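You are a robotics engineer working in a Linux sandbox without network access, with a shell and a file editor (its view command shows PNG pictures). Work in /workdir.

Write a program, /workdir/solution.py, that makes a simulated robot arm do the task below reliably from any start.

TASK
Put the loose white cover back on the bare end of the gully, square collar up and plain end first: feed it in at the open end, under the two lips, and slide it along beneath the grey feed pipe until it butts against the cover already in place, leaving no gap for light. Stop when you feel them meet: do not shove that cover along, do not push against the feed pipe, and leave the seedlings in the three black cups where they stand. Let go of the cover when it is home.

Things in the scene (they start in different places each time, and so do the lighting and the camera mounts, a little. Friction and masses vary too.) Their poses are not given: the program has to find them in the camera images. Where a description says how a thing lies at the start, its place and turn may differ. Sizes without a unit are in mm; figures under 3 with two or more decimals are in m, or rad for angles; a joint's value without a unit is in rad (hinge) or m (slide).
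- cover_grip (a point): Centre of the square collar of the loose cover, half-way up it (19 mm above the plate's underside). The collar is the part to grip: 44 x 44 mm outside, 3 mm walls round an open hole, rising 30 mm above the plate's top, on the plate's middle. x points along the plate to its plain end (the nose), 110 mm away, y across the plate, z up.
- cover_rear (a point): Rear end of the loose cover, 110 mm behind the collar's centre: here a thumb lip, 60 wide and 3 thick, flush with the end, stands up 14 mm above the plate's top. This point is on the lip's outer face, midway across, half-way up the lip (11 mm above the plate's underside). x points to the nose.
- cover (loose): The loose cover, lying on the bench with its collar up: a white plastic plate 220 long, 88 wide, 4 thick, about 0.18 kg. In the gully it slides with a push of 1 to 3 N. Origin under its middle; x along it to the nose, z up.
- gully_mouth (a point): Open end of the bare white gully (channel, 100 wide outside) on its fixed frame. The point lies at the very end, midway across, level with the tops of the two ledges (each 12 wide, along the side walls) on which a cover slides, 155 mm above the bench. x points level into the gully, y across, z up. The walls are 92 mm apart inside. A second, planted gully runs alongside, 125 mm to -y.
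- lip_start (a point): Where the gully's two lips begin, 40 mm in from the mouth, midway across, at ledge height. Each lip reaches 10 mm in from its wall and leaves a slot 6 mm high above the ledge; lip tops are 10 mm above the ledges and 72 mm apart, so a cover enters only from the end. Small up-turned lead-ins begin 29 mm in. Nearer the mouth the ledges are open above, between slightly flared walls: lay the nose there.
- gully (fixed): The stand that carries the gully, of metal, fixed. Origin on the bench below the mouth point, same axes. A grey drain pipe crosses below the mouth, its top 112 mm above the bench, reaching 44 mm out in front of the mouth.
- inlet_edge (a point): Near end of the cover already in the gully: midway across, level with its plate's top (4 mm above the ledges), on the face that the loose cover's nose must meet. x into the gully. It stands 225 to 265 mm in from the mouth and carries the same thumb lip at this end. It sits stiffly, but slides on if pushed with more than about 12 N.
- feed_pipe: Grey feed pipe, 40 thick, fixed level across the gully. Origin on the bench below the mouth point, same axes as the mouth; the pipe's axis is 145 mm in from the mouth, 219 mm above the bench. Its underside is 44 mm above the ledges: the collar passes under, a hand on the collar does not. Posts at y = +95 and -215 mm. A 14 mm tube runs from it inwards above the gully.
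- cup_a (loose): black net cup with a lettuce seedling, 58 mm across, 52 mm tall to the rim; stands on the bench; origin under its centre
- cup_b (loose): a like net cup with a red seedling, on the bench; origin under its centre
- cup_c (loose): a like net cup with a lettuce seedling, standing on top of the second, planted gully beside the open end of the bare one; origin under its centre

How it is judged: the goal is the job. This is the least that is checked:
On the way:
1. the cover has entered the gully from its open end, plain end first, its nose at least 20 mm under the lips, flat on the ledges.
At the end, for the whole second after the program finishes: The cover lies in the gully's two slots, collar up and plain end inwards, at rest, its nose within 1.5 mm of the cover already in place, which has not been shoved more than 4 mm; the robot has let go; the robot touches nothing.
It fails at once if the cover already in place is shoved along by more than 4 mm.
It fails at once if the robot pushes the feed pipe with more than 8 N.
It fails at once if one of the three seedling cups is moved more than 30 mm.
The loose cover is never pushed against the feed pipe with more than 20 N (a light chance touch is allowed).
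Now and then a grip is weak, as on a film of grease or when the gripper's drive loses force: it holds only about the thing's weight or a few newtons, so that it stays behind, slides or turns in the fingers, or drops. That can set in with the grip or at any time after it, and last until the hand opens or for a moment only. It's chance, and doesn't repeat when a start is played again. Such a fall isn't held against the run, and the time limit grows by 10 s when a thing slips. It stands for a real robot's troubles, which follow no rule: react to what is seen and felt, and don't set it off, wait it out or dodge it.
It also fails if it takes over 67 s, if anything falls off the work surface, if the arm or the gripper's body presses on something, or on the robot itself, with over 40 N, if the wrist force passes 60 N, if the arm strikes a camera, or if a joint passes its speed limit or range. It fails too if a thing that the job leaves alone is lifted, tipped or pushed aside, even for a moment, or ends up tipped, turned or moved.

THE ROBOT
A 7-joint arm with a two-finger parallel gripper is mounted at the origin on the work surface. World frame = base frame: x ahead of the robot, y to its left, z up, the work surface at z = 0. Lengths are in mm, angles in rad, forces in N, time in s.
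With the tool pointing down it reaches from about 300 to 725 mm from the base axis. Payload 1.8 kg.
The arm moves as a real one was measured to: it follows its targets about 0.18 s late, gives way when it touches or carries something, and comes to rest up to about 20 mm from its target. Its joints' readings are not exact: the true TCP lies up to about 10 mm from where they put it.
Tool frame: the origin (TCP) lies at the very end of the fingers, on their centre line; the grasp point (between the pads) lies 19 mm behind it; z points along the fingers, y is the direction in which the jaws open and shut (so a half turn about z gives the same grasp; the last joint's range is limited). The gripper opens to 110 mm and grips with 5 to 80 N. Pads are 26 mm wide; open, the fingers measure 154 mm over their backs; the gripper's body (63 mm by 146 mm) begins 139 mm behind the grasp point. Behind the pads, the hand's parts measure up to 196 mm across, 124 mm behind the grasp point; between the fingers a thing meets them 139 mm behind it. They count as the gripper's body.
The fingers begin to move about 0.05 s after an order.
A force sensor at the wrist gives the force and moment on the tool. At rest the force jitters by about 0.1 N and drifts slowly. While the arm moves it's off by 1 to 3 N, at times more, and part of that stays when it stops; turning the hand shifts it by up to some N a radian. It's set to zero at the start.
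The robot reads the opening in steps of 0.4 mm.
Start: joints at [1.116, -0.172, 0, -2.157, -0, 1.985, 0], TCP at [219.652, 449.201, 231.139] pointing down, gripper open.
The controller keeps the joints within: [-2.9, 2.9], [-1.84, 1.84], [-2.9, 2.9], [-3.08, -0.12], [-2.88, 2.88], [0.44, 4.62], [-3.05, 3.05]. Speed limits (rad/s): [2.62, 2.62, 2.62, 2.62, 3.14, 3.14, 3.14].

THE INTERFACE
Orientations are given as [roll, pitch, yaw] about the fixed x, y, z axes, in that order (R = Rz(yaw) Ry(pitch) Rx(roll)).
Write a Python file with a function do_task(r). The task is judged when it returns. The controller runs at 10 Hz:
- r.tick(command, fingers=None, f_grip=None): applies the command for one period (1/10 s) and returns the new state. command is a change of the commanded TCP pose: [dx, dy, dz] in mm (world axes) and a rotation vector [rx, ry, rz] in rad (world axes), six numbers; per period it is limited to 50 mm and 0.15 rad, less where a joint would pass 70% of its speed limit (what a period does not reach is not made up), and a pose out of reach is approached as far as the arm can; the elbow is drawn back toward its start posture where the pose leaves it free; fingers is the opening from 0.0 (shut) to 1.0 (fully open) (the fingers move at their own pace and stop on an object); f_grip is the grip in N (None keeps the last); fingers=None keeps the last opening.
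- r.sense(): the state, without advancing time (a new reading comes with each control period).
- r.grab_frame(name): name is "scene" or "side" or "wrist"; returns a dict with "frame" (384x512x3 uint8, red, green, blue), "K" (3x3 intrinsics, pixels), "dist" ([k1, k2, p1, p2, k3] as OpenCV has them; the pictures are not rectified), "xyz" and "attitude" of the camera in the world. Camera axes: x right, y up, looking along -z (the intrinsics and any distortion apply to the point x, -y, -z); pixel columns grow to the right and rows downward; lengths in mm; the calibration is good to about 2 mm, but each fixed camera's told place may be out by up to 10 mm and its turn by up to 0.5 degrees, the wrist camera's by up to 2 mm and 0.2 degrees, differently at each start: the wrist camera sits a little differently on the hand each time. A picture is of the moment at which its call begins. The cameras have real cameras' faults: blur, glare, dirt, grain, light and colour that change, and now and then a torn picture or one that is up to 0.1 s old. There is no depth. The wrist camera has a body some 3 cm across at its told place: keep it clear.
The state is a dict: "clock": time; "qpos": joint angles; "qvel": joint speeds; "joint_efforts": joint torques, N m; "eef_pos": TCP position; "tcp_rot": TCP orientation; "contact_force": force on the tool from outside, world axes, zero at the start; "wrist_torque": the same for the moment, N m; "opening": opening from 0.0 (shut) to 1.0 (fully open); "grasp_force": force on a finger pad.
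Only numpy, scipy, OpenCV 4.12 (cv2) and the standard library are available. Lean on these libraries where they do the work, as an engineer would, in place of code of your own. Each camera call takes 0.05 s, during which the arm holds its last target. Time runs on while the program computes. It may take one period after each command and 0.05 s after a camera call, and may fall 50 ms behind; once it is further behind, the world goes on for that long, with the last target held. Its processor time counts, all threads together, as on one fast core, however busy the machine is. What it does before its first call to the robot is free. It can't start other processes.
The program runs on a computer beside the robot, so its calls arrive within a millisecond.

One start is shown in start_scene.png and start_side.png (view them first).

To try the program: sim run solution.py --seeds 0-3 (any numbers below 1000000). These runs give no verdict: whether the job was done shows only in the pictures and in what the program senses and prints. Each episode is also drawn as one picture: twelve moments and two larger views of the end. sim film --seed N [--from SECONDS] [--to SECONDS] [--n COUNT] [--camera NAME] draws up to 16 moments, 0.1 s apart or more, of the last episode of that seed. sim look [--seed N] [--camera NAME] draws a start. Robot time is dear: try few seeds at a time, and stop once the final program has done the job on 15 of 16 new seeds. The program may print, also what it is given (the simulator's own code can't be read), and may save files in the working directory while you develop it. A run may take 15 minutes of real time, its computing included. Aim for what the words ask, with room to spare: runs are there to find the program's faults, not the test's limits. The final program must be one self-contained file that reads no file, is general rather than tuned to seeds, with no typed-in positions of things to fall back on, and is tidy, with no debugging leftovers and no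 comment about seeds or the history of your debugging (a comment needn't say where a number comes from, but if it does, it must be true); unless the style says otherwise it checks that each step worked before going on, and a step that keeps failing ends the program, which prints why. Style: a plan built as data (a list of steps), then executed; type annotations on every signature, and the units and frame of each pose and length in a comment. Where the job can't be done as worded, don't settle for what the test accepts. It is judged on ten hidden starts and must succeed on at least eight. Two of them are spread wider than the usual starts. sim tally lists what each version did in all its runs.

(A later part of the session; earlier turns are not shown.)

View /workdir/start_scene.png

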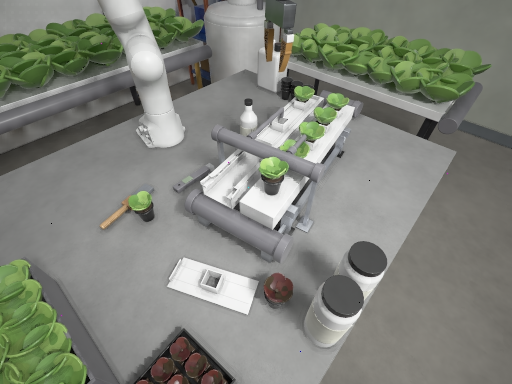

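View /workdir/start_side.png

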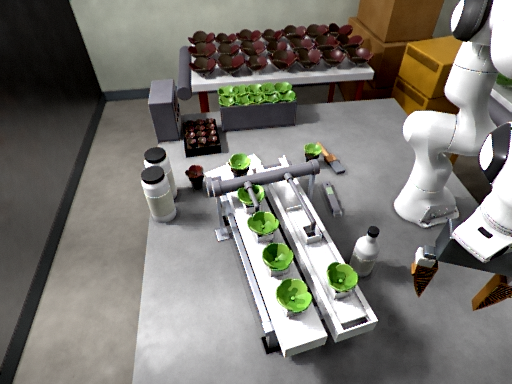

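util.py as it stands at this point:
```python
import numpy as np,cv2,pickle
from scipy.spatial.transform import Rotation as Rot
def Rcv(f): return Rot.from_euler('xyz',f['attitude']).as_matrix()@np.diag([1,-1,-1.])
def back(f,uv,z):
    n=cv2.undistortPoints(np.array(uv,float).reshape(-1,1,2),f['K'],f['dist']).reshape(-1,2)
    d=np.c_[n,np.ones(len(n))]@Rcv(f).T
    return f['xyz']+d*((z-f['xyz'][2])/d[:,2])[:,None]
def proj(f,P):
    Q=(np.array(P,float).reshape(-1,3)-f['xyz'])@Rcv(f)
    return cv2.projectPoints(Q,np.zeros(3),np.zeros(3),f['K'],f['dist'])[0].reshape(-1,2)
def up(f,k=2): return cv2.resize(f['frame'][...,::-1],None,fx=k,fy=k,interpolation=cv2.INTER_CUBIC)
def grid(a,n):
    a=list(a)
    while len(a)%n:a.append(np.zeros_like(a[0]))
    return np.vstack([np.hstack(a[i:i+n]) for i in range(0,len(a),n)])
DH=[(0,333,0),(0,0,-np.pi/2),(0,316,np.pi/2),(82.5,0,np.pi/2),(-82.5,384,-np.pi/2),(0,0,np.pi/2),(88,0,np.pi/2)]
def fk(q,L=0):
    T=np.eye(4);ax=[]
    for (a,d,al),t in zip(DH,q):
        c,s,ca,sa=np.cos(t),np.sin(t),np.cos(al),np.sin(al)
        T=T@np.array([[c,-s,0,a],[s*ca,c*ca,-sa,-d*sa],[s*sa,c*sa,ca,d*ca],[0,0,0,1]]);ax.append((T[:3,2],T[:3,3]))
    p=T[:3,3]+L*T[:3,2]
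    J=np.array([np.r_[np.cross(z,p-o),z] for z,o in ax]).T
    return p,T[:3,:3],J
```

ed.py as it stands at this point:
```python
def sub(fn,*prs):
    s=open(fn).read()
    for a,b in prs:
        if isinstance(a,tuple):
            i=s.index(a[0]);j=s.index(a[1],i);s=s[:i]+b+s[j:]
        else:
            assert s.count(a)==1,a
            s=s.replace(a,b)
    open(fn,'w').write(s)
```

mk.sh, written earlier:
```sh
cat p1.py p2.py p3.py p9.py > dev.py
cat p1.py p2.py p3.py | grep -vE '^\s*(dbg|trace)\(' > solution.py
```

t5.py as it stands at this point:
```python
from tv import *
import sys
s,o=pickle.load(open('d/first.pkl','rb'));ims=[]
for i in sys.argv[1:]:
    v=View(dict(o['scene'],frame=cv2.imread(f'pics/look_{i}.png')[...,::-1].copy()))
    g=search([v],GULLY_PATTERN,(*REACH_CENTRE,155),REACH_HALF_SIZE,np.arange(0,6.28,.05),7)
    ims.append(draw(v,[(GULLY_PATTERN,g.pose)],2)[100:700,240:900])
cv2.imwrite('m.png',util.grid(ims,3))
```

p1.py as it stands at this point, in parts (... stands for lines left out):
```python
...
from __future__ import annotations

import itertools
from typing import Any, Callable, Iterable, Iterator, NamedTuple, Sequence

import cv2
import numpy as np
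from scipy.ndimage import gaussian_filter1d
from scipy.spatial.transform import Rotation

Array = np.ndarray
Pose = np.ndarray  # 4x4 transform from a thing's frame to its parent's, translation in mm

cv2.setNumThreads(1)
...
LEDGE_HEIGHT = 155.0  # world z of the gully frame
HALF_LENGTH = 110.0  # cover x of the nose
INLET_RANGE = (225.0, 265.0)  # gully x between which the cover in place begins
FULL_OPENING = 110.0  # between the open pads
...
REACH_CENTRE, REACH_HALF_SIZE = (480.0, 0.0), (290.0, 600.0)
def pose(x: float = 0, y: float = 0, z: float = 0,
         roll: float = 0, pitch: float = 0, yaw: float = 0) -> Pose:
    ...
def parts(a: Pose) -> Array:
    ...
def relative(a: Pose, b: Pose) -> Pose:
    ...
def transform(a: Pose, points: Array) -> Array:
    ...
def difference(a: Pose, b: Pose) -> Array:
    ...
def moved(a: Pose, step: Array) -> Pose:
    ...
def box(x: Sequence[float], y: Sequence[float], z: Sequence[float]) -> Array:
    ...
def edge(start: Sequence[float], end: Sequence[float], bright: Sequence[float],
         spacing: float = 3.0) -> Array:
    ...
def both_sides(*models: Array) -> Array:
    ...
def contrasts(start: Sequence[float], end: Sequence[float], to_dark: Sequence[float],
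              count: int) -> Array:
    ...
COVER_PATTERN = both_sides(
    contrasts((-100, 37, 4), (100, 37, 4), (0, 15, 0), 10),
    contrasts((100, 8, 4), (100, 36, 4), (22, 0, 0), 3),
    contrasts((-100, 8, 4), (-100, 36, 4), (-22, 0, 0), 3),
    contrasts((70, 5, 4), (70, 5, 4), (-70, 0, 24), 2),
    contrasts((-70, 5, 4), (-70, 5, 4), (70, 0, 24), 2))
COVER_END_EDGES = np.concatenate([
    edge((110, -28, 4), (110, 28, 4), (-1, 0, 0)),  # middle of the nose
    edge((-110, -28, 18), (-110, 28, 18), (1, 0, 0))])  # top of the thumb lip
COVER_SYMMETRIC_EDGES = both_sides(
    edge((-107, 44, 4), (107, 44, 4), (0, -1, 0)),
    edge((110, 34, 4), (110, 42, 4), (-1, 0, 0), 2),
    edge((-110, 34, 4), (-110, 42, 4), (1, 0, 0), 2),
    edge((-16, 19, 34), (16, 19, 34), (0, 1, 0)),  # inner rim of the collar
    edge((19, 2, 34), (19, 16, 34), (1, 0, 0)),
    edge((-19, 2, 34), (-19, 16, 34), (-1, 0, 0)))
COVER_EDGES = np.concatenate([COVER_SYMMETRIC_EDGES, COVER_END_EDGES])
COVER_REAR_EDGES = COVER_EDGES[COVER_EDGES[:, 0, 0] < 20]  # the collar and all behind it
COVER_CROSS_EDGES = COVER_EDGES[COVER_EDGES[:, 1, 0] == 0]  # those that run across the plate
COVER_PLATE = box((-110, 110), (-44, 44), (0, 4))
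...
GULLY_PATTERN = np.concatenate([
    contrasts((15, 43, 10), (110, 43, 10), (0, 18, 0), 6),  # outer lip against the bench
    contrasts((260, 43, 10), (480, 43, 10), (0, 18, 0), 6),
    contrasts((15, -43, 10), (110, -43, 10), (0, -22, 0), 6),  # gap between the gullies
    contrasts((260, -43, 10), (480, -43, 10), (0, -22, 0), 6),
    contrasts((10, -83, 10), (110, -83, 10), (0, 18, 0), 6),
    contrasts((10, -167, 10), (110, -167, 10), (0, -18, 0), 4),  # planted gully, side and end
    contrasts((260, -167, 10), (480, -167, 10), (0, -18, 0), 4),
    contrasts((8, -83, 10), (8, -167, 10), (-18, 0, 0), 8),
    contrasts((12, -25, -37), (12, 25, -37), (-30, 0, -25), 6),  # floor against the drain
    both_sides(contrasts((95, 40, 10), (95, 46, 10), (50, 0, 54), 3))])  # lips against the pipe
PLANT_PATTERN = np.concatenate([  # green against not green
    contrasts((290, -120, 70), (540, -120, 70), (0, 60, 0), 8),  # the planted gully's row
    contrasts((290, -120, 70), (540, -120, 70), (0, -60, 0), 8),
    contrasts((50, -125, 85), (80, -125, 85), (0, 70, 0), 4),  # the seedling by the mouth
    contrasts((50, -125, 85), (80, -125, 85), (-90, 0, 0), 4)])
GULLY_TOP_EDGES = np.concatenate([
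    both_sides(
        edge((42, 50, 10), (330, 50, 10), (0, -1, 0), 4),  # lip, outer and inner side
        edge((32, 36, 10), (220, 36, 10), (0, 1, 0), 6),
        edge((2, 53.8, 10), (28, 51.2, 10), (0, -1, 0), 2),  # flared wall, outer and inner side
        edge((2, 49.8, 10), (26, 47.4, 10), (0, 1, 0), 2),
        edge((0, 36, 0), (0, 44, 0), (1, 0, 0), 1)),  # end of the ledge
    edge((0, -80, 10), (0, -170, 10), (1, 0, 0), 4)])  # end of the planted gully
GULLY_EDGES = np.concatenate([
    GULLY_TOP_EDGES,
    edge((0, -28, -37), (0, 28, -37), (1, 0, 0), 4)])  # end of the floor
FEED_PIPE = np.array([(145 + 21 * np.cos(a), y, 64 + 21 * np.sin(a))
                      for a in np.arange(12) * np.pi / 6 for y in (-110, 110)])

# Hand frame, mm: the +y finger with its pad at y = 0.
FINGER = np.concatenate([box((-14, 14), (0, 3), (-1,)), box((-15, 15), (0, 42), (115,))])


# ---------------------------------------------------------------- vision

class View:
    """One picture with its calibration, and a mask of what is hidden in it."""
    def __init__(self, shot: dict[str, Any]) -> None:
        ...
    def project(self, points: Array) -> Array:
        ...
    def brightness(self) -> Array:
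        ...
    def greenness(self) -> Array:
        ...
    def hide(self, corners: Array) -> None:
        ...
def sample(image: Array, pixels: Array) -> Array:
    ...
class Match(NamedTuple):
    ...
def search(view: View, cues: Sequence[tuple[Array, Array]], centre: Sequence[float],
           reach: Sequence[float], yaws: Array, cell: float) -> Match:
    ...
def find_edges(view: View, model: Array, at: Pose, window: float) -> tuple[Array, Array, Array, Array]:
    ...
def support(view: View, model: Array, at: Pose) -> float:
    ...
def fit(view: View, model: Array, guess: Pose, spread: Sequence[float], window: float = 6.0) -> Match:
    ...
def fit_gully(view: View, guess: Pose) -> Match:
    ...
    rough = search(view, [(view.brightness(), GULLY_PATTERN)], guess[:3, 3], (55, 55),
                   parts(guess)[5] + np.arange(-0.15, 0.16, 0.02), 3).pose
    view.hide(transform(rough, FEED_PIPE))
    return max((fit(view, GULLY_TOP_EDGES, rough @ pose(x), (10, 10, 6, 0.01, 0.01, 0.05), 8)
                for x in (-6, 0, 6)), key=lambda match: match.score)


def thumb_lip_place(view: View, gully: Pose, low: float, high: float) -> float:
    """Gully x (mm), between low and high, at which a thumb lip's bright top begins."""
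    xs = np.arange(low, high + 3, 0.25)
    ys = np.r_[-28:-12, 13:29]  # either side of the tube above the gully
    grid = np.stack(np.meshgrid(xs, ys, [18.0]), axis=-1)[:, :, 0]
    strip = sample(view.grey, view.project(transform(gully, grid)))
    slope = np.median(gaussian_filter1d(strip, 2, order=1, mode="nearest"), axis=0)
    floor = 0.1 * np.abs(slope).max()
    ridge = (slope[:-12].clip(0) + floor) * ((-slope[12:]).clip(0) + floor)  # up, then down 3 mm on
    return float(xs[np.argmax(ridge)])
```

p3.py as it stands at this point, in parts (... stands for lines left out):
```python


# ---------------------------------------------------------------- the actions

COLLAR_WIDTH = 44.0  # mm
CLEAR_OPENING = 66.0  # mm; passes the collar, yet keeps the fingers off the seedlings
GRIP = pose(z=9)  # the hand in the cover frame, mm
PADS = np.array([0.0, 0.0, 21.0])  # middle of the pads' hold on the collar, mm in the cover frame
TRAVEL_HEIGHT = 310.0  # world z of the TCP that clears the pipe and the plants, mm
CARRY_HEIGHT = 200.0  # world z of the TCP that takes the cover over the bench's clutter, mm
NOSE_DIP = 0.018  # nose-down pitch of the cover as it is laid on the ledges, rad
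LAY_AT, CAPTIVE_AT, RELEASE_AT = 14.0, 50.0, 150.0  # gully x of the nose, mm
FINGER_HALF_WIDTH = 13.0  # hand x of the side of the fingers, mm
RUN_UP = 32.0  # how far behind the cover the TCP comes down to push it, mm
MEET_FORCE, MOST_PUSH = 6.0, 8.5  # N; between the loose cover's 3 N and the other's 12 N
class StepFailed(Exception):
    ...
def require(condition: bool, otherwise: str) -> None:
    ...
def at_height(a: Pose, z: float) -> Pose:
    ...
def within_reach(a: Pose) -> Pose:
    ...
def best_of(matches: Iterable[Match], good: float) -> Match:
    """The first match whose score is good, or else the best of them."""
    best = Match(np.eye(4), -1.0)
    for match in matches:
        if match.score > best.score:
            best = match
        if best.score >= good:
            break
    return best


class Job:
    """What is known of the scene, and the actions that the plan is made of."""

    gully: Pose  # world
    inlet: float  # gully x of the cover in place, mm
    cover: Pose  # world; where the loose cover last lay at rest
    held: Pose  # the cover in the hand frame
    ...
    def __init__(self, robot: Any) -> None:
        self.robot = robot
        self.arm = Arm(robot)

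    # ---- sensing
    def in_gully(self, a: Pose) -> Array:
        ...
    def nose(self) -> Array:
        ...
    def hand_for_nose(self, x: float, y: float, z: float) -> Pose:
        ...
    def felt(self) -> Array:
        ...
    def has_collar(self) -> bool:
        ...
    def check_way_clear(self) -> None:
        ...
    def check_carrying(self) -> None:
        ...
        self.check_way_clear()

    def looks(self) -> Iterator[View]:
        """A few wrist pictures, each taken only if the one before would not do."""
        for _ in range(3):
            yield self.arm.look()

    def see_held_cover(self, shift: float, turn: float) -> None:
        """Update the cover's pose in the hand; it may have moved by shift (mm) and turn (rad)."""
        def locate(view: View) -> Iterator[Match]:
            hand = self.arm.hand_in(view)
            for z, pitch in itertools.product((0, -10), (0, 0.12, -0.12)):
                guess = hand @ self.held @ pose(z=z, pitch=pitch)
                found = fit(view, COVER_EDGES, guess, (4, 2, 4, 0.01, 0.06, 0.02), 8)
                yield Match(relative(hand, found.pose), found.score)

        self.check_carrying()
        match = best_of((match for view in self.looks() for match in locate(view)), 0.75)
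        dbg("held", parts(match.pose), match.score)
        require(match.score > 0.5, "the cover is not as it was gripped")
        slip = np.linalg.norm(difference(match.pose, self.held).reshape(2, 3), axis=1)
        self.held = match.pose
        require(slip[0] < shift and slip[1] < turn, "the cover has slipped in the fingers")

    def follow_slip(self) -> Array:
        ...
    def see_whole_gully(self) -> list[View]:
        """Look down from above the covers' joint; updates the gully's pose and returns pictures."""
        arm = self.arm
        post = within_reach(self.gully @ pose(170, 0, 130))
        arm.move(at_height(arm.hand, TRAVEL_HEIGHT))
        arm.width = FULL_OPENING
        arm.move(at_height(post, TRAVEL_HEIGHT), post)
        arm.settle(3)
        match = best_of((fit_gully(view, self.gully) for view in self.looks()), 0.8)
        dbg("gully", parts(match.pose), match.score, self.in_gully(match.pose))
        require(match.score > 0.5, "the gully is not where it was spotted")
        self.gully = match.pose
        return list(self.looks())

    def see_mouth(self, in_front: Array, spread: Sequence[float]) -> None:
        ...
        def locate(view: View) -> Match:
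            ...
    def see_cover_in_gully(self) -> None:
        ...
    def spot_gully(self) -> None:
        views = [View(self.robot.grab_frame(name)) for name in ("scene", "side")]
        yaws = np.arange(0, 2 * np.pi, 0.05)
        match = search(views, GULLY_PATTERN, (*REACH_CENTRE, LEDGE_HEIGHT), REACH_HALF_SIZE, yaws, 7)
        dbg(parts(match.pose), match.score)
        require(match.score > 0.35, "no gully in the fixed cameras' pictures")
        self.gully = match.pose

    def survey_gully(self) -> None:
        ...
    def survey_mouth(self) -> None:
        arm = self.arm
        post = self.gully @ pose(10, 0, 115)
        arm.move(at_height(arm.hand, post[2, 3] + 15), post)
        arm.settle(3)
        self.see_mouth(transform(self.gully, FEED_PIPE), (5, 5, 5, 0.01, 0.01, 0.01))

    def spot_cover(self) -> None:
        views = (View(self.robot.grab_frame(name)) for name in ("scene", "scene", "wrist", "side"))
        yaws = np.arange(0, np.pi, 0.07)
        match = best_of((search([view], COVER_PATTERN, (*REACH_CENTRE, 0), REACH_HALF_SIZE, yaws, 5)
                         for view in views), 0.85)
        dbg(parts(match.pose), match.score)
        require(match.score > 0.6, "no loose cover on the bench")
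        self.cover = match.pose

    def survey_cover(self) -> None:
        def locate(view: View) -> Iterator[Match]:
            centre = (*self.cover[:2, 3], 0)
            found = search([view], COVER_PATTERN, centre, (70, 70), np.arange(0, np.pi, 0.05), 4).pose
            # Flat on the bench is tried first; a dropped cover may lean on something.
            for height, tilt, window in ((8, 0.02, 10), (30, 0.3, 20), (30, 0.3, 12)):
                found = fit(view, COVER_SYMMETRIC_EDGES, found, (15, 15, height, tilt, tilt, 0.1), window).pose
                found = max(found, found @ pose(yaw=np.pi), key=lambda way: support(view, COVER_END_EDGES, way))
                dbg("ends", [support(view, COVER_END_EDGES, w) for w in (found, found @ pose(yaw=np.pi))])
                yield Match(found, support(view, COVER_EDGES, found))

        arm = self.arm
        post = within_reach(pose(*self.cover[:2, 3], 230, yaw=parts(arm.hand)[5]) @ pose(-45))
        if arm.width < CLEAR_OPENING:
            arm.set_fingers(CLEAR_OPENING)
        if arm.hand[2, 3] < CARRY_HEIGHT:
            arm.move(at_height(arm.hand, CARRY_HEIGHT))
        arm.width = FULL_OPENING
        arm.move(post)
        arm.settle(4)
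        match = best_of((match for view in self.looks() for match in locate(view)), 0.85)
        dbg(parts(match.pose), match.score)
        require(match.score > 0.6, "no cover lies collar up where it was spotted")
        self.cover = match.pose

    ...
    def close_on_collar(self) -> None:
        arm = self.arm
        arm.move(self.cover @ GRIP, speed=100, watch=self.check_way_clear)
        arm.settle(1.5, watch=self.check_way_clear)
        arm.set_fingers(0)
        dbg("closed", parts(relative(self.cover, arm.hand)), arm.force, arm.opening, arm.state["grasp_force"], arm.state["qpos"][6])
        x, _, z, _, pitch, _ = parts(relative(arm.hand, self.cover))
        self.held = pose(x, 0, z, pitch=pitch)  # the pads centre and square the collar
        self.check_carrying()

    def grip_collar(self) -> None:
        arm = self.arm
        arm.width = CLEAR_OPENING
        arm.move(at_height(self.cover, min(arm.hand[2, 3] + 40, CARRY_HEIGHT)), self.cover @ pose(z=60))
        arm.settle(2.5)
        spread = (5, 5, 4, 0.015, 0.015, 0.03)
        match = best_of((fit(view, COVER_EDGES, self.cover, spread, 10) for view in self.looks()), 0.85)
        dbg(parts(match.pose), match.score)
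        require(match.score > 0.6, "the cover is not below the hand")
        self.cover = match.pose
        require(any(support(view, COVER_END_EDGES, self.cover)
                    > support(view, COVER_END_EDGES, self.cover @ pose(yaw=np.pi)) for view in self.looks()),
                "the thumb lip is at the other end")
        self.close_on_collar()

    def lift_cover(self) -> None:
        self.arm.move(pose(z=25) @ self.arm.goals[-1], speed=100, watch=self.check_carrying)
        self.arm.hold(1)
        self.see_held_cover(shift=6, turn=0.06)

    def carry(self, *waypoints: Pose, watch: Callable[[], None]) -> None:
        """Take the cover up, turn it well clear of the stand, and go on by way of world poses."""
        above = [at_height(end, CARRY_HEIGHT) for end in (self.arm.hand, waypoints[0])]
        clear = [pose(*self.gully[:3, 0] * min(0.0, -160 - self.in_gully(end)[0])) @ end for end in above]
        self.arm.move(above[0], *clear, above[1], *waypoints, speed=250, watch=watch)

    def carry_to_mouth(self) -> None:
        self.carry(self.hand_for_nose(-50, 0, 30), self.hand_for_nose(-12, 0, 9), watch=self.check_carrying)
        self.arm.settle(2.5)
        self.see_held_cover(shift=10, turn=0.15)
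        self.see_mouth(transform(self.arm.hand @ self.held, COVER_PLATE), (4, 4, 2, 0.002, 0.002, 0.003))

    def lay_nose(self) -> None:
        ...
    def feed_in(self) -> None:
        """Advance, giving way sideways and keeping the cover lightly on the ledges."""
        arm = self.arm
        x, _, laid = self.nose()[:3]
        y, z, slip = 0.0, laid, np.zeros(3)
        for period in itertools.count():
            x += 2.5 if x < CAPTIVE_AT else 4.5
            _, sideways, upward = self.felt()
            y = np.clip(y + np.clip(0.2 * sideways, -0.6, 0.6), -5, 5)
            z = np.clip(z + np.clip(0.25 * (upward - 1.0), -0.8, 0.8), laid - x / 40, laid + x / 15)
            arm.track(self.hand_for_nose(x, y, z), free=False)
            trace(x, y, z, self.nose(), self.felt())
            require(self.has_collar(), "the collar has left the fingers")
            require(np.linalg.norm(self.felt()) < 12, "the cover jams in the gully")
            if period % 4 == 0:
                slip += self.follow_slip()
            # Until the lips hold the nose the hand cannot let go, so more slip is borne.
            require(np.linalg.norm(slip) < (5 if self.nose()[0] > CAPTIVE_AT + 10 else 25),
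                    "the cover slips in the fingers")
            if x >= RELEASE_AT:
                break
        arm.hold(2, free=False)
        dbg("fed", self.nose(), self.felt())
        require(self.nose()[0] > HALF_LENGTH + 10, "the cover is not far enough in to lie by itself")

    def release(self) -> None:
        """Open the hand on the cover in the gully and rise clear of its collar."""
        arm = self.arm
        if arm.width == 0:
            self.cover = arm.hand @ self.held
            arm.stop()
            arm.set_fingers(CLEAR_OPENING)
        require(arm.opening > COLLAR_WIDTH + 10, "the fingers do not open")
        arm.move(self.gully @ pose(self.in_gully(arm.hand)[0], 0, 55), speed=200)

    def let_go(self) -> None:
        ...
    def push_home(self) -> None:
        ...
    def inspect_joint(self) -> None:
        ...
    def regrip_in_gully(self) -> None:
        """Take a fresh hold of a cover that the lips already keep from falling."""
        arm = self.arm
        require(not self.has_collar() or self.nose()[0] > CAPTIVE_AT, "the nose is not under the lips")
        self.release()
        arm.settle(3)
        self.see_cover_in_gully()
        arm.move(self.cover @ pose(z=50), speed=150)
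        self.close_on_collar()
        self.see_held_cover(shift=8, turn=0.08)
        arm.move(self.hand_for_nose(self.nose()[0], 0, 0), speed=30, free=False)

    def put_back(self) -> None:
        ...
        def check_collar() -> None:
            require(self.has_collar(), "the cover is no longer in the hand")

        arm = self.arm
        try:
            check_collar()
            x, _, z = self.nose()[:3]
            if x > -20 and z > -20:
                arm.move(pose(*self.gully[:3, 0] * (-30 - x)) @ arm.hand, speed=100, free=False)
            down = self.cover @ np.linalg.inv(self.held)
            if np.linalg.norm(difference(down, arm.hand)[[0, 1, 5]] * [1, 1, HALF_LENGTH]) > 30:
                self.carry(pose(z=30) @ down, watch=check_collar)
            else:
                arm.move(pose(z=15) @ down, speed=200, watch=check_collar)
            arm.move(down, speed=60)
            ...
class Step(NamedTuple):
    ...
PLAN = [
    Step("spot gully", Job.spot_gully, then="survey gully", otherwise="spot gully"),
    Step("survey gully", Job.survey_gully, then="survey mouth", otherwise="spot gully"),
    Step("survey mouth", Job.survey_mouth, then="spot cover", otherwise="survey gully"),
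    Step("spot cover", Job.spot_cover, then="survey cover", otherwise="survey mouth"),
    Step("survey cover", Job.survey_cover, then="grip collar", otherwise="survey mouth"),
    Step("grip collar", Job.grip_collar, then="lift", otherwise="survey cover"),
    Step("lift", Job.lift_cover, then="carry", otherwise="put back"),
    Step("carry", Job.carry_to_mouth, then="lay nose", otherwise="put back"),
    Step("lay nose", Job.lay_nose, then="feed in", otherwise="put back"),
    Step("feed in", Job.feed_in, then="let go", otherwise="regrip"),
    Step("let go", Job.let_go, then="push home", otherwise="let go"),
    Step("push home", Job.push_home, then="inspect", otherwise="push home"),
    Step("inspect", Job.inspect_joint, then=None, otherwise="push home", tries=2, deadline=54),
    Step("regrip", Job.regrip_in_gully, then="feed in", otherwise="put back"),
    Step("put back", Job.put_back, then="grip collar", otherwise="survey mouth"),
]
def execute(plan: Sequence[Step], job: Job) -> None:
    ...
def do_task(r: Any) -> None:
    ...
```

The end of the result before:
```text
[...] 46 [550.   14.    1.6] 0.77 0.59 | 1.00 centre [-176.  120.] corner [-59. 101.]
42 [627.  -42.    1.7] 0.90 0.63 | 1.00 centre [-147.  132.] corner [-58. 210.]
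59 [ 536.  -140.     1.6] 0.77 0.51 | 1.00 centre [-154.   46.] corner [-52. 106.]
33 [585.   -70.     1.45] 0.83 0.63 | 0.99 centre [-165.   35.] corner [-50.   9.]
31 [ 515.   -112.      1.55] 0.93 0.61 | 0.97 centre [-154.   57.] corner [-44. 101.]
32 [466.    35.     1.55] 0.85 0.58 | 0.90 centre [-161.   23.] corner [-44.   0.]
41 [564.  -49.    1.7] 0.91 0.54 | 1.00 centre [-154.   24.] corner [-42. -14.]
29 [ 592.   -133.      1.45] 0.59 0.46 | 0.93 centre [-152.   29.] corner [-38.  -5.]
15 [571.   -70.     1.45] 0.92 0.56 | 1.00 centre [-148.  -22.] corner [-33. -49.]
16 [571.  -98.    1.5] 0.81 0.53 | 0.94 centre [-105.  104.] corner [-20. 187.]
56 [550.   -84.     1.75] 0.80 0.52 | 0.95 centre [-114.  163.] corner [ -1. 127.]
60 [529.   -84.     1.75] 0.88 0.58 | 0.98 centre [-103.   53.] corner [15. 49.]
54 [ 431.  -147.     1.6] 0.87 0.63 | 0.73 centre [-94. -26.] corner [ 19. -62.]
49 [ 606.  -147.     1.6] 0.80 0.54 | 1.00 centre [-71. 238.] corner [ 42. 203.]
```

```bash
cd /workdir; python3 -c "
from util import *
from p1 import *
s,o=pickle.load(open('d/first.pkl','rb'))
print(transform(np.linalg.inv(pose(549,42,155,yaw=1.725)),back(o['scene'],[[254,197],[263,200],[317,222],[326,226]],0)))"
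python3 - <<'E'
from ed import sub
sub('p1.py',
("\n# Hand frame, mm: the +y","""BOTH_GULLIES = box((0, 620), (-180, 55), (-45, 60))
DRAIN_PIPE = box((-44, 8), (-215, 75), (-85, -50))
DRAIN_FEET = np.array([(x, middle + y, -LEDGE_HEIGHT) for middle in (50, -175)
                       for x in range(-42, 7, 4) for y in range(-20, 21, 4)])  # with a margin

# Hand frame, mm: the +y"""),
("def thumb_lip_place(",'''def seedlings_near(view: View, cover: Pose) -> Array:
    """Points (mm, world) of the green and red leaves round a cover that lies on the bench."""
    steps = np.arange(-240.0, 240, 4)
    grid = np.stack(np.meshgrid(steps, steps, [65.0]), axis=-1)[:, :, 0] + cover[:3, 3]
    pixels = view.project(grid)
    hue = np.diff(np.log(sample(cv2.GaussianBlur(view.rgb, (0, 0), 1.5), pixels) + 5.0), axis=-1)
    seen = sample(view.clear, pixels) > 0.99
    coloured = seen & (np.linalg.norm(hue - np.median(hue[seen], axis=0), axis=-1) > 0.22)
    return grid[binary_opening(coloured, iterations=3)]


def thumb_lip_place('''),
("import gaussian_filter1d","import binary_opening, gaussian_filter1d"))
sub('p3.py',
("CLEAR_OPENING = 66.0","CLEAR_OPENING = 60.0"),
("class Job:",'''def way_out(gully: Pose, cover: Pose, seedlings: Array) -> Pose:
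    """World pose to which a cover must slide before it can rise past the drain pipe.

    It is the shortest slide and turn that keeps off the seedlings (points in mm, world)
    and the pipe's feet; a cover that lies clear of the pipe stays where it is.
    """
    plate = box(np.linspace(-110, 110, 23), np.linspace(-44, 44, 9), (0,))
    obstacles = np.concatenate([seedlings, transform(gully, DRAIN_FEET)])

    def under_pipe(at: Pose) -> bool:
        x, y, _ = transform(relative(gully, at), plate).T
        return bool(np.any((x > -56) & (y > -230) & (y < 92)))

    def slide(heading: float, turn_per_mm: float) -> tuple[float, Pose]:
        direction = (gully @ pose(yaw=heading))[:3, 0]
        touched = np.zeros(len(obstacles), bool)
        for distance in range(5, 160, 5):
            at = moved(cover, distance * np.r_[direction, 0, 0, turn_per_mm])
            local = transform(np.linalg.inv(at), obstacles)
            touched |= np.all(np.abs(local[:, :2]) < (112, 46), axis=1)
            if not under_pipe(at):
                return distance * (1 + 30 * abs(turn_per_mm)) + 3.0 * touched.sum(), at
        return np.inf, cover

    if not under_pipe(cover):
        return cover
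    options = itertools.product(np.pi + np.linspace(-1.25, 1.25, 11), (0, -0.005, 0.005, -0.012, 0.012))
    return min(itertools.starmap(slide, options), key=lambda option: option[0])[1]


class Job:'''),
("    held: Pose  # the cover","    seedlings: Array  # points of the leaves near the loose cover, mm in the world\n    spot: Pose  # world; the free place on the bench from which the cover was raised\n    held: Pose  # the cover"),
("        self.arm = Arm(robot)\n","        self.arm = Arm(robot)\n        self.fixed_cameras = itertools.cycle((\"scene\", \"side\"))  # a new try asks the other one\n"),
("    def see_held_cover(",'''    def looks_at_bench(self) -> Iterator[View]:
        """Like looks(), with the stand masked."""
        for view in self.looks():
            view.hide(transform(self.gully, DRAIN_PIPE))
            view.hide(transform(self.gully, BOTH_GULLIES))
            yield view

    def see_held_cover('''),
('match.score > 0.5, "the gully is not','match.score > 0.6, "the gully is not'),
(("        views = [View(self.robot.grab_frame(name))","        dbg(parts(match.pose), match.score)"),'''        view = View(self.robot.grab_frame(next(self.fixed_cameras)))
        cues = [(view.brightness(), GULLY_PATTERN), (view.greenness(), PLANT_PATTERN)]
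        yaws = np.arange(0, 2 * np.pi, 0.05)
        match = search(view, cues, (*REACH_CENTRE, LEDGE_HEIGHT), REACH_HALF_SIZE, yaws, 7)
'''),
("fixed cameras' pictures","fixed camera's picture"),
(("        views = (View(self.robot.grab_frame(name))","        dbg(parts(match.pose), match.score)"),'''        def locate(camera: str) -> Match:
            view = self.arm.look() if camera == "wrist" else View(self.robot.grab_frame(camera))
            view.hide(transform(self.gully, BOTH_GULLIES))
            cues = [(view.brightness(), COVER_PATTERN)]
            return search(view, cues, (*REACH_CENTRE, 0), REACH_HALF_SIZE, np.arange(0, np.pi, 0.07), 5)

        match = best_of(map(locate, ("scene", "wrist", "scene")), 0.8)
'''),
('match.score > 0.6, "no loose','match.score > 0.5, "no loose'),
("""            centre = (*self.cover[:2, 3], 0)
            found = search([view], COVER_PATTERN, centre, (70, 70),""","""            self.seedlings = seedlings_near(view, self.cover)
            cues = [(view.brightness(), COVER_PATTERN)]
            found = search(view, cues, (*self.cover[:2, 3], 0), (70, 70),"""),
("for view in self.looks() for match in locate(view)), 0.85)","for view in self.looks_at_bench() for match in locate(view)), 0.85)"),
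("spread, 10) for view in self.looks()), 0.85)","spread, 10) for view in self.looks_at_bench()), 0.85)"),
("pose(yaw=np.pi)) for view in self.looks()),\n                \"the thumb","pose(yaw=np.pi))\n                    for view in self.looks_at_bench()), \"the thumb"),
("""        x, _, z, _, pitch, _ = parts(relative(arm.hand, self.cover))
        self.held = pose(x, 0, z, pitch=pitch)  # the pads centre and square the collar""","""        x, _, z, _, pitch, yaw = parts(relative(arm.hand, self.cover))
        self.held = pose(x, 0, z, 0, pitch, yaw)  # the pads centre the collar and set it upright"""),
(("    def lift_cover(","    def carry("),'''    def lift_cover(self) -> None:
        """Raise the cover a little, check the grip, and draw it from under the drain pipe."""
        arm = self.arm
        arm.move(pose(z=25) @ arm.goals[-1], speed=100, watch=self.check_carrying)
        arm.hold(1)
        self.see_held_cover(shift=6, turn=0.08)
        self.spot = way_out(self.gully, self.cover, self.seedlings)
        dbg("way out", self.in_gully(self.cover), self.in_gully(self.spot), len(self.seedlings))
        if not np.allclose(self.spot, self.cover):
            arm.move(pose(z=25) @ self.spot @ np.linalg.inv(self.held), speed=80, watch=self.check_carrying)
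            arm.settle(4, watch=self.check_carrying)

'''),
("            if period % 4 == 0:\n","            if period % 4 == 0 and x < 125:  # further in, the feed pipe hides the nose\n"),
("        self.see_held_cover(shift=8, turn=0.08)\n",""),
("COLLAR_WIDTH + 10, \"the fingers","COLLAR_WIDTH + 8, \"the fingers"),
(("            down = self.cover @ np.linalg.inv(self.held)","            arm.move(down, speed=60)"),'''            still_low = arm.hand[2, 3] - self.cover[2, 3] < 50 and z < -60
            if still_low:
                self.cover = pose(*difference(arm.hand @ self.held, self.cover)[:2]) @ self.cover
                self.cover = moved(self.cover, difference(arm.hand @ self.held, self.cover) * [0, 0, 0, 0, 0, 1])
            else:
                self.cover = self.spot
            down = self.cover @ np.linalg.inv(self.held)
            if np.linalg.norm(difference(down, arm.hand)[[0, 1, 5]] * [1, 1, HALF_LENGTH]) > 30:
                self.carry(pose(z=20) @ down, watch=check_collar)
            else:
                arm.move(pose(z=15) @ down, speed=200, watch=check_collar)
'''),
("""            still_low = arm.hand[2, 3] - self.cover[2, 3] < 50 and z < -60
            if still_low:
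                self.cover = pose(*difference(arm.hand @ self.held, self.cover)[:2]) @ self.cover
                self.cover = moved(self.cover, difference(arm.hand @ self.held, self.cover) * [0, 0, 0, 0, 0, 1])
""","""            if z < 45 - LEDGE_HEIGHT:  # hardly off the bench: straight down
                self.cover = moved(self.cover, difference(arm.hand @ self.held, self.cover) * [1, 1, 0, 0, 0, 1])
"""),
("        arm = self.arm\n        arm.move(pose(z=25) @ arm.goals[-1]","        arm = self.arm\n        self.spot = way_out(self.gully, self.cover, self.seedlings)\n        arm.move(pose(z=25) @ arm.goals[-1]"),
("turn=0.08)\n        self.spot = way_out(self.gully, self.cover, self.seedlings)\n","turn=0.08)\n"),
)
E
sh mk.sh; cat > f.sh <<'E'
grep -E '^seed.*(ran|fail|err)|peaks|At [0-9]|Giving|way out|closed|laid|fed|met |slip|gap|inlet|REC|Error|line [0-9]|^[a-zA-Z].*:' | grep -v drawn | grep -v '^ *gap'
E
sim run dev.py --seeds 16,19,22,54,60 | tee last.txt | sh f.sh
```

```text
[[ -10.73007385   64.81608862 -155.        ]
 [  -7.41512712   31.41524131 -155.        ]
 [  -4.48661398 -160.22482843 -155.        ]
 [  -5.29832096 -189.81945272 -155.        ]]
seed 16: ran (37.78 s, 0.33 s of it while the program computed)
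  peaks (forces smoothed over 0.04 s; joint_speed as a share of its limit): {'wrist_N': 6.37, 'joint_speed': 0.45}
        inlet 251.00
        closed [ 1.058 -0.547  8.118  0.    -0.004 -0.079] [ 0.127  0.385 -1.47 ] 42.75 38.82 -2.98
        way out [-110.392  111.049 -156.772   -0.002    0.011    1.138] [-110.392  111.049 -156.772   -0.002    0.011    1.138] 498
        laid [14.992  0.416 -0.403 -0.003  0.018  0.002] [-0.46   0.001  0.262]
        slip [ 0.077 -0.023 -0.138] 1.00
        slip [ 0.076 -0.007 -0.209] 0.97
        slip [ 0.155 -0.004 -0.124] 0.91
        slip [ 0.041 -0.067 -0.194] 0.92
        slip [ 0.08  -0.083 -0.297] 0.92
        slip [ 0.075 -0.095 -0.159] 0.92
        fed [144.657   1.357   1.509  -0.001   0.009  -0.002] [-1.058  0.173  1.959]
        met -3.58 [-6.348  0.932  1.057]
    The covers have met; the gap worked out from the rear end is 0.8 mm.
    REC 749
seed 19: ran (37.64 s, 0.29 s of it while the program computed)
  peaks (forces smoothed over 0.04 s; joint_speed as a share of its limit): {'wrist_N': 11.08, 'joint_speed': 0.35}
        inlet 237.75
        closed [ 0.761  0.238  8.349  0.    -0.002  0.001] [ 0.087  0.202 -1.61 ] 41.70 39.99 -1.75
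        way out [-253.428 -128.589 -157.202    0.002    0.011   -0.312] [-253.428 -128.589 -157.202    0.002    0.011   -0.312] 716
        laid [14.268  0.209 -0.782 -0.004  0.018 -0.   ] [-0.308 -0.041  1.812]
        fed [144.469   1.163   0.311  -0.002   0.016   0.006] [-0.214 -0.338  0.619]
        met -3.58 [-8.979  4.873  3.634]
    The covers have met; the gap worked out from the rear end is -0.2 mm.
    REC 2313
seed 22: ran (44.62 s, 0.37 s of it while the program computed)
  peaks (forces smoothed over 0.04 s; joint_speed as a share of its limit): {'wrist_N': 10.18, 'joint_speed': 0.47}
        inlet 254.00
        closed [ 1.037  0.045  8.026  0.    -0.003 -0.001] [-0.207 -0.284  0.179] 41.70 40.00 -2.78
        way out [-185.87   133.499 -154.991    0.007    0.005    0.753] [-185.87   133.499 -154.991    0.007    0.005    0.753] 266
        laid [13.726  0.265  0.383 -0.003  0.019  0.001] [-0.771  0.589  1.409]
        fed [144.432   1.109   1.308  -0.002   0.012   0.002] [-0.024 -0.19   1.208]
        met 0.82 [-8.546  4.7    3.537]
    At 33.3 s, 'inspect' failed: the rear end is seen 1.8 mm short of home.
        met -0.77 [-6.415  1.199  0.359]
    The covers have met; the gap worked out from the rear end is -0.2 mm.
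    REC 5382
seed 54: ran (41.68 s, 0.53 s of it while the program computed)
  peaks (forces smoothed over 0.04 s; joint_speed as a share of its limit): {'wrist_N': 7.04, 'joint_speed': 0.43}
        inlet 229.75
        closed [ 0.294 -0.844  9.322 -0.002 -0.     0.001] [0.361 0.497 0.446] 41.70 40.00 1.81
        way out [ -92.625  -21.384 -155.261    0.014   -0.003    2.442] [-171.608   21.765 -155.261    0.014   -0.003    2.442] 533
        laid [14.14   0.091 -0.45  -0.003  0.019  0.001] [-0.403  0.787  1.844]
        fed [142.202   0.835   1.126  -0.001   0.02    0.005] [-1.019  0.718  1.281]
        met -0.73 [-6.572  0.451 -1.01 ]
    The covers have met; the gap worked out from the rear end is 0.2 mm.
    REC 8274
seed 60: ran (37.42 s, 0.37 s of it while the program computed)
  peaks (forces smoothed over 0.04 s; joint_speed as a share of its limit): {'wrist_N': 6.56, 'joint_speed': 0.36}
        inlet 260.00
        closed [ 0.639  0.523  8.474  0.001 -0.002 -0.003] [-0.48   0.135  0.493] 41.70 39.99 -1.71
        way out [-150.085   43.057 -156.665   -0.002    0.001   -0.403] [-172.024   31.071 -156.665   -0.001    0.005   -0.703] 268
        laid [14.13   0.092 -1.126 -0.003  0.019  0.002] [ 0.245 -0.231  1.304]
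        fed [142.465   0.738   0.844  -0.001   0.02    0.005] [-0.93   1.381  0.949]
        met -1.27 [-6.375  1.088  0.203]
    The covers have met; the gap worked out from the rear end is -0.2 mm.
    REC 6274
```

```bash
cd /workdir; grep -E "drawn" last.txt; for n in 2313 5382; do sed -n '/LET GO/,/INSPECT/p' d/r$n.txt | head -70; done; sim film --seed 19 --from 30 --to 35 --n 12 --camera wrist; sim film --seed 54 --from 12 --to 19 --n 12 --camera scene
```

```text
seed 16 drawn, picture: /workdir/pics/film_19_16.png
seed 19 drawn, picture: /workdir/pics/film_19_19.png
seed 22 drawn, picture: /workdir/pics/film_19_22.png
seed 54 drawn, picture: /workdir/pics/film_19_54.png
seed 60 drawn, picture: /workdir/pics/film_19_60.png
## 23.24 LET GO
## in gully 34.49 [33.764 -2.232 -0.57  -0.002  0.008  0.009] 0.81
## 25.74 PUSH HOME
27.39 -103.24 124.15 [-108.845   -0.44     1.063    0.002    0.002   -0.001] [ 0.032  0.317 -0.128]
27.49 -98.24 126.15 [-106.853   -0.671    1.026    0.001    0.001    0.001] [-0.272 -0.051 -0.258]
27.59 -93.24 130.68 [-102.318   -0.983    0.8      0.001   -0.       0.006] [-0.415 -0.127 -0.061]
27.69 -88.24 135.93 [-97.072  -1.031   0.667   0.001  -0.      0.009] [ 0.136 -0.338 -0.045]
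27.79 -83.24 140.94 [-92.058  -0.929   0.701   0.002   0.001   0.01 ] [0.03  0.247 0.088]
27.89 -78.24 145.52 [-87.475  -0.77    0.826   0.002   0.002   0.01 ] [-1.174  0.136 -0.65 ]
27.99 -73.24 148.82 [-84.178  -0.578   0.87    0.002   0.004   0.01 ] [-1.532  0.048 -0.084]
28.09 -68.24 151.86 [-81.141  -0.288   0.906   0.001   0.005   0.009] [-1.965  0.198 -0.599]
28.19 -63.24 155.64 [-77.364   0.02    0.926   0.002   0.005   0.008] [-1.754  0.557 -0.628]
28.29 -58.24 159.96 [-73.038   0.214   0.947   0.002   0.005   0.007] [-1.663 -0.066 -0.015]
28.39 -53.24 164.70 [-68.296   0.318   0.969   0.002   0.006   0.007] [-2.191  0.301 -0.326]
28.49 -48.24 169.69 [-63.312   0.376   0.991   0.002   0.006   0.007] [-1.675  0.425 -0.156]
28.59 -43.24 174.72 [-58.285   0.425   1.014   0.002   0.006   0.007] [-1.862 -0.078 -0.68 ]
28.69 -38.24 179.68 [-53.316   0.489   1.035   0.002   0.007   0.007] [-2.053  0.27  -0.185]
28.79 -33.24 184.57 [-48.425   0.559   1.058   0.002   0.007   0.007] [-2.106  0.412 -0.431]
28.89 -28.24 189.40 [-43.598   0.635   1.08    0.002   0.007   0.007] [-1.391  0.656  0.228]
28.99 -23.24 194.18 [-38.818   0.715   1.102   0.002   0.008   0.007] [-2.006 -0.138 -0.081]
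29.09 -18.24 198.92 [-34.082   0.801   1.127   0.002   0.008   0.007] [-2.138  0.353 -0.075]
29.19 -13.78 203.60 [-29.397   0.895   1.153   0.002   0.009   0.007] [-2.068  1.203  0.278]
29.29 -9.99 208.10 [-24.895   1.001   1.178   0.002   0.009   0.007] [-2.025  1.162 -0.06 ]
29.39 -6.82 212.12 [-20.884   1.104   1.201   0.003   0.01    0.008] [-2.459  1.228  0.443]
29.49 -4.22 215.38 [-17.616   1.18    1.218   0.003   0.011   0.008] [-2.693  1.253  0.859]
29.59 -2.02 217.73 [-15.268   1.215   1.223   0.003   0.011   0.007] [-3.039  1.688  0.726]
29.69 0.18 219.18 [-13.818   1.227   1.219   0.003   0.011   0.007] [-3.742  1.718  1.3  ]
29.79 2.38 220.20 [-12.798   1.253   1.222   0.002   0.011   0.006] [-4.454  1.841  1.235]
29.89 4.58 221.58 [-11.421   1.297   1.229   0.002   0.011   0.006] [-4.291  1.84   0.889]
29.99 6.57 223.54 [-9.456  1.367  1.239  0.002  0.011  0.005] [-4.489  2.107  1.294]
30.09 8.24 225.80 [-7.197  1.44   1.248  0.002  0.011  0.005] [-4.69   2.208  1.638]
30.19 9.55 227.75 [-5.253  1.489  1.252  0.002  0.011  0.005] [-4.391  2.24   1.566]
30.29 10.55 228.88 [-4.116  1.49   1.248  0.002  0.011  0.005] [-4.829  2.992  1.931]
30.39 11.55 229.15 [-3.847  1.476  1.244  0.002  0.011  0.005] [-5.86   3.438  2.4  ]
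30.49 12.55 229.22 [-3.777  1.478  1.239  0.002  0.011  0.004] [-6.238  3.512  2.63 ]
30.59 13.55 229.68 [-3.322  1.51   1.244  0.002  0.011  0.004] [-6.134  3.41   2.425]
30.69 14.55 230.85 [-2.148  1.561  1.253  0.002  0.011  0.003] [-5.956  3.456  2.196]
30.79 15.55 232.40 [-0.6    1.621  1.26   0.002  0.011  0.004] [-5.942  3.439  2.409]
30.89 16.55 233.79 [0.789 1.654 1.262 0.002 0.011 0.004] [-5.72   3.604  2.66 ]
30.99 17.55 234.61 [1.615 1.653 1.263 0.002 0.011 0.004] [-6.64   4.14   2.996]
31.09 18.55 234.91 [1.911 1.646 1.259 0.002 0.011 0.003] [-6.939  4.232  2.968]
31.19 19.55 235.16 [2.162 1.645 1.259 0.002 0.011 0.003] [-7.224  4.49   3.4  ]
31.29 20.55 235.74 [2.74  1.672 1.26  0.002 0.011 0.002] [-7.249  4.343  3.051]
31.39 21.55 236.84 [3.841 1.709 1.268 0.002 0.011 0.002] [-7.175  4.395  3.06 ]
31.49 22.55 238.22 [5.224 1.74  1.274 0.002 0.011 0.002] [-6.992  4.154  3.108]
31.59 23.55 239.45 [6.448 1.753 1.276 0.002 0.011 0.003] [-7.195  4.485  3.278]
31.69 24.55 240.24 [7.237 1.752 1.277 0.002 0.011 0.002] [-7.278  4.723  3.689]
31.79 25.55 240.69 [7.685 1.742 1.274 0.002 0.011 0.002] [-8.088  5.092  3.996]
31.89 26.55 240.95 [7.954 1.749 1.284 0.002 0.012 0.002] [-8.056  5.152  3.891]
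31.99 27.55 241.30 [8.305 1.772 1.306 0.002 0.013 0.002] [-8.116  4.781  3.497]
32.09 28.55 241.33 [8.335 1.773 1.328 0.002 0.014 0.002] [-8.979  4.873  3.634]
## met -3.58 [-8.979  4.873  3.634]
## 33.29 INSPECT
## 20.41 LET GO
## in gully 34.44 [33.797 -1.926  1.491 -0.001 -0.002  0.003] 0.89
## 23.21 PUSH HOME
24.76 -103.20 124.59 [-108.413   -0.838    0.885    0.001    0.      -0.   ] [-0.289  0.152 -0.224]
24.86 -98.20 126.09 [-106.908   -0.838    0.934    0.      -0.       0.002] [-0.734 -0.088  0.377]
24.96 -93.20 129.96 [-103.045   -0.932    0.778    0.      -0.001    0.006] [-0.325 -0.124  0.043]
25.06 -88.20 135.19 [-97.809  -0.957   0.643   0.     -0.002   0.008] [-0.147 -0.009  0.295]
25.16 -83.20 140.60 [-92.401  -0.905   0.632   0.001  -0.002   0.009] [0.079 0.154 0.31 ]
25.26 -78.20 145.51 [-87.493  -0.855   0.716   0.     -0.003   0.009] [-2.167  0.021 -0.259]
25.36 -73.20 148.91 [-84.093  -0.925   0.727  -0.001  -0.003   0.008] [-1.987 -0.198  0.03 ]
25.46 -68.20 152.06 [-80.936  -0.878   0.744  -0.001  -0.003   0.006] [-1.651 -0.067  0.085]
25.56 -63.20 156.20 [-76.797  -0.727   0.763  -0.001  -0.004   0.005] [-1.959 -0.165 -0.299]
25.66 -58.20 161.33 [-71.67   -0.636   0.784  -0.001  -0.004   0.005] [-1.923  0.469 -0.812]
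25.76 -53.20 166.81 [-66.187  -0.536   0.802  -0.     -0.004   0.005] [-2.14  -0.212 -0.393]
25.86 -48.20 172.19 [-60.809  -0.467   0.821  -0.     -0.005   0.005] [-1.915 -0.072 -0.123]
25.96 -43.20 177.29 [-55.713  -0.467   0.846  -0.     -0.005   0.005] [-2.4    0.338 -0.146]
26.06 -38.20 182.18 [-50.816  -0.447   0.87   -0.     -0.005   0.005] [-2.042  0.214 -0.672]
26.16 -33.20 187.07 [-45.931  -0.381   0.894  -0.     -0.005   0.005] [-1.732  0.054  0.338]
26.26 -28.20 192.04 [-40.96   -0.284   0.915   0.     -0.006   0.005] [-2.389 -0.13  -0.246]
26.36 -23.20 197.02 [-35.977  -0.191   0.94    0.     -0.006   0.005] [-2.207 -0.038 -0.236]
26.46 -18.49 201.87 [-31.133  -0.104   0.97    0.001  -0.005   0.005] [-2.807  0.173 -0.44 ]
26.56 -14.45 206.52 [-26.476  -0.011   1.      0.001  -0.005   0.005] [-2.474  0.258 -0.184]
26.66 -11.06 210.83 [-22.175   0.08    1.027   0.001  -0.004   0.005] [-2.512  0.345  0.405]
26.76 -8.28 214.34 [-18.659   0.145   1.053   0.001  -0.004   0.005] [-2.552  0.541  0.161]
26.86 -5.98 216.91 [-16.093   0.189   1.076   0.001  -0.003   0.005] [-3.062  0.509  0.476]
26.96 -3.78 218.67 [-14.328   0.214   1.092   0.002  -0.002   0.005] [-3.404  1.373  0.856]
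27.06 -1.58 220.05 [-12.95    0.244   1.108   0.002  -0.002   0.004] [-3.597  0.944  0.837]
27.16 0.62 221.62 [-11.376   0.286   1.114   0.002  -0.002   0.004] [-3.414  1.022  0.91 ]
27.26 2.82 223.49 [-9.513  0.341  1.127  0.002 -0.002  0.004] [-3.83   1.291  0.839]
27.36 5.02 225.59 [-7.414  0.402  1.137  0.002 -0.002  0.004] [-4.133  1.188  1.048]
27.46 7.22 227.70 [-5.298  0.464  1.149  0.002 -0.002  0.004] [-4.053  1.294  0.817]
27.56 9.42 229.58 [-3.423  0.514  1.166  0.002 -0.001  0.004] [-4.346  1.88   1.337]
27.66 11.62 231.19 [-1.806  0.555  1.185  0.002 -0.     0.004] [-4.349  1.697  1.475]
27.76 13.82 232.76 [-0.242  0.594  1.204  0.002  0.     0.004] [-4.833  1.949  1.545]
27.86 16.02 234.42 [1.424 0.647 1.212 0.002 0.    0.003] [-4.999  2.075  1.588]
27.96 18.22 236.16 [3.162 0.702 1.223 0.002 0.    0.003] [-5.271  1.998  1.75 ]
28.06 20.42 237.92 [4.923 0.754 1.234 0.002 0.    0.003] [-5.32   2.576  2.12 ]
28.16 22.39 239.51 [6.514 0.781 1.252 0.002 0.001 0.003] [-5.92   2.677  2.339]
28.26 24.11 240.88 [7.882 0.79  1.276 0.002 0.002 0.003] [-5.774  2.97   2.611]
28.36 25.60 242.20 [9.198 0.802 1.291 0.002 0.002 0.003] [-6.329  3.274  2.272]
28.46 26.89 243.43 [10.428  0.819  1.296  0.002  0.002  0.003] [-6.594  3.476  2.628]
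28.56 27.98 244.51 [11.509  0.832  1.302  0.002  0.002  0.002] [-6.675  3.412  2.835]
28.66 28.98 245.46 [12.464  0.843  1.307  0.002  0.002  0.002] [-7.183  3.771  2.631]
28.76 29.98 246.30 [13.301  0.852  1.314  0.002  0.002  0.002] [-7.186  3.816  2.891]
28.86 30.98 247.01 [14.005  0.859  1.321  0.002  0.003  0.002] [-7.504  3.551  3.126]
28.96 31.98 247.69 [14.693  0.863  1.335  0.002  0.003  0.002] [-7.443  3.695  3.094]
29.06 32.98 248.49 [15.486  0.871  1.345  0.002  0.003  0.002] [-7.543  4.149  3.358]
29.16 33.98 249.37 [16.368  0.881  1.35   0.002  0.003  0.002] [-7.756  4.23   2.994]
29.26 34.98 250.31 [17.308  0.889  1.346  0.002  0.004  0.002] [-7.978  4.109  3.398]
29.36 35.98 251.07 [18.075  0.894  1.36   0.002  0.004  0.002] [-8.092  4.488  3.462]
29.46 36.98 251.76 [18.756  0.897  1.372  0.002  0.004  0.002] [-8.252  4.499  3.393]
29.56 37.98 252.45 [19.446  0.901  1.381  0.002  0.005  0.002] [-8.298  4.646  3.325]
29.66 38.98 253.18 [20.177  0.907  1.39   0.002  0.005  0.002] [-8.546  4.7    3.537]
## met 0.82 [-8.546  4.7    3.537]
## 30.86 INSPECT
picture: /workdir/pics/part_0_19.png
picture: /workdir/pics/part_1_54.png
```

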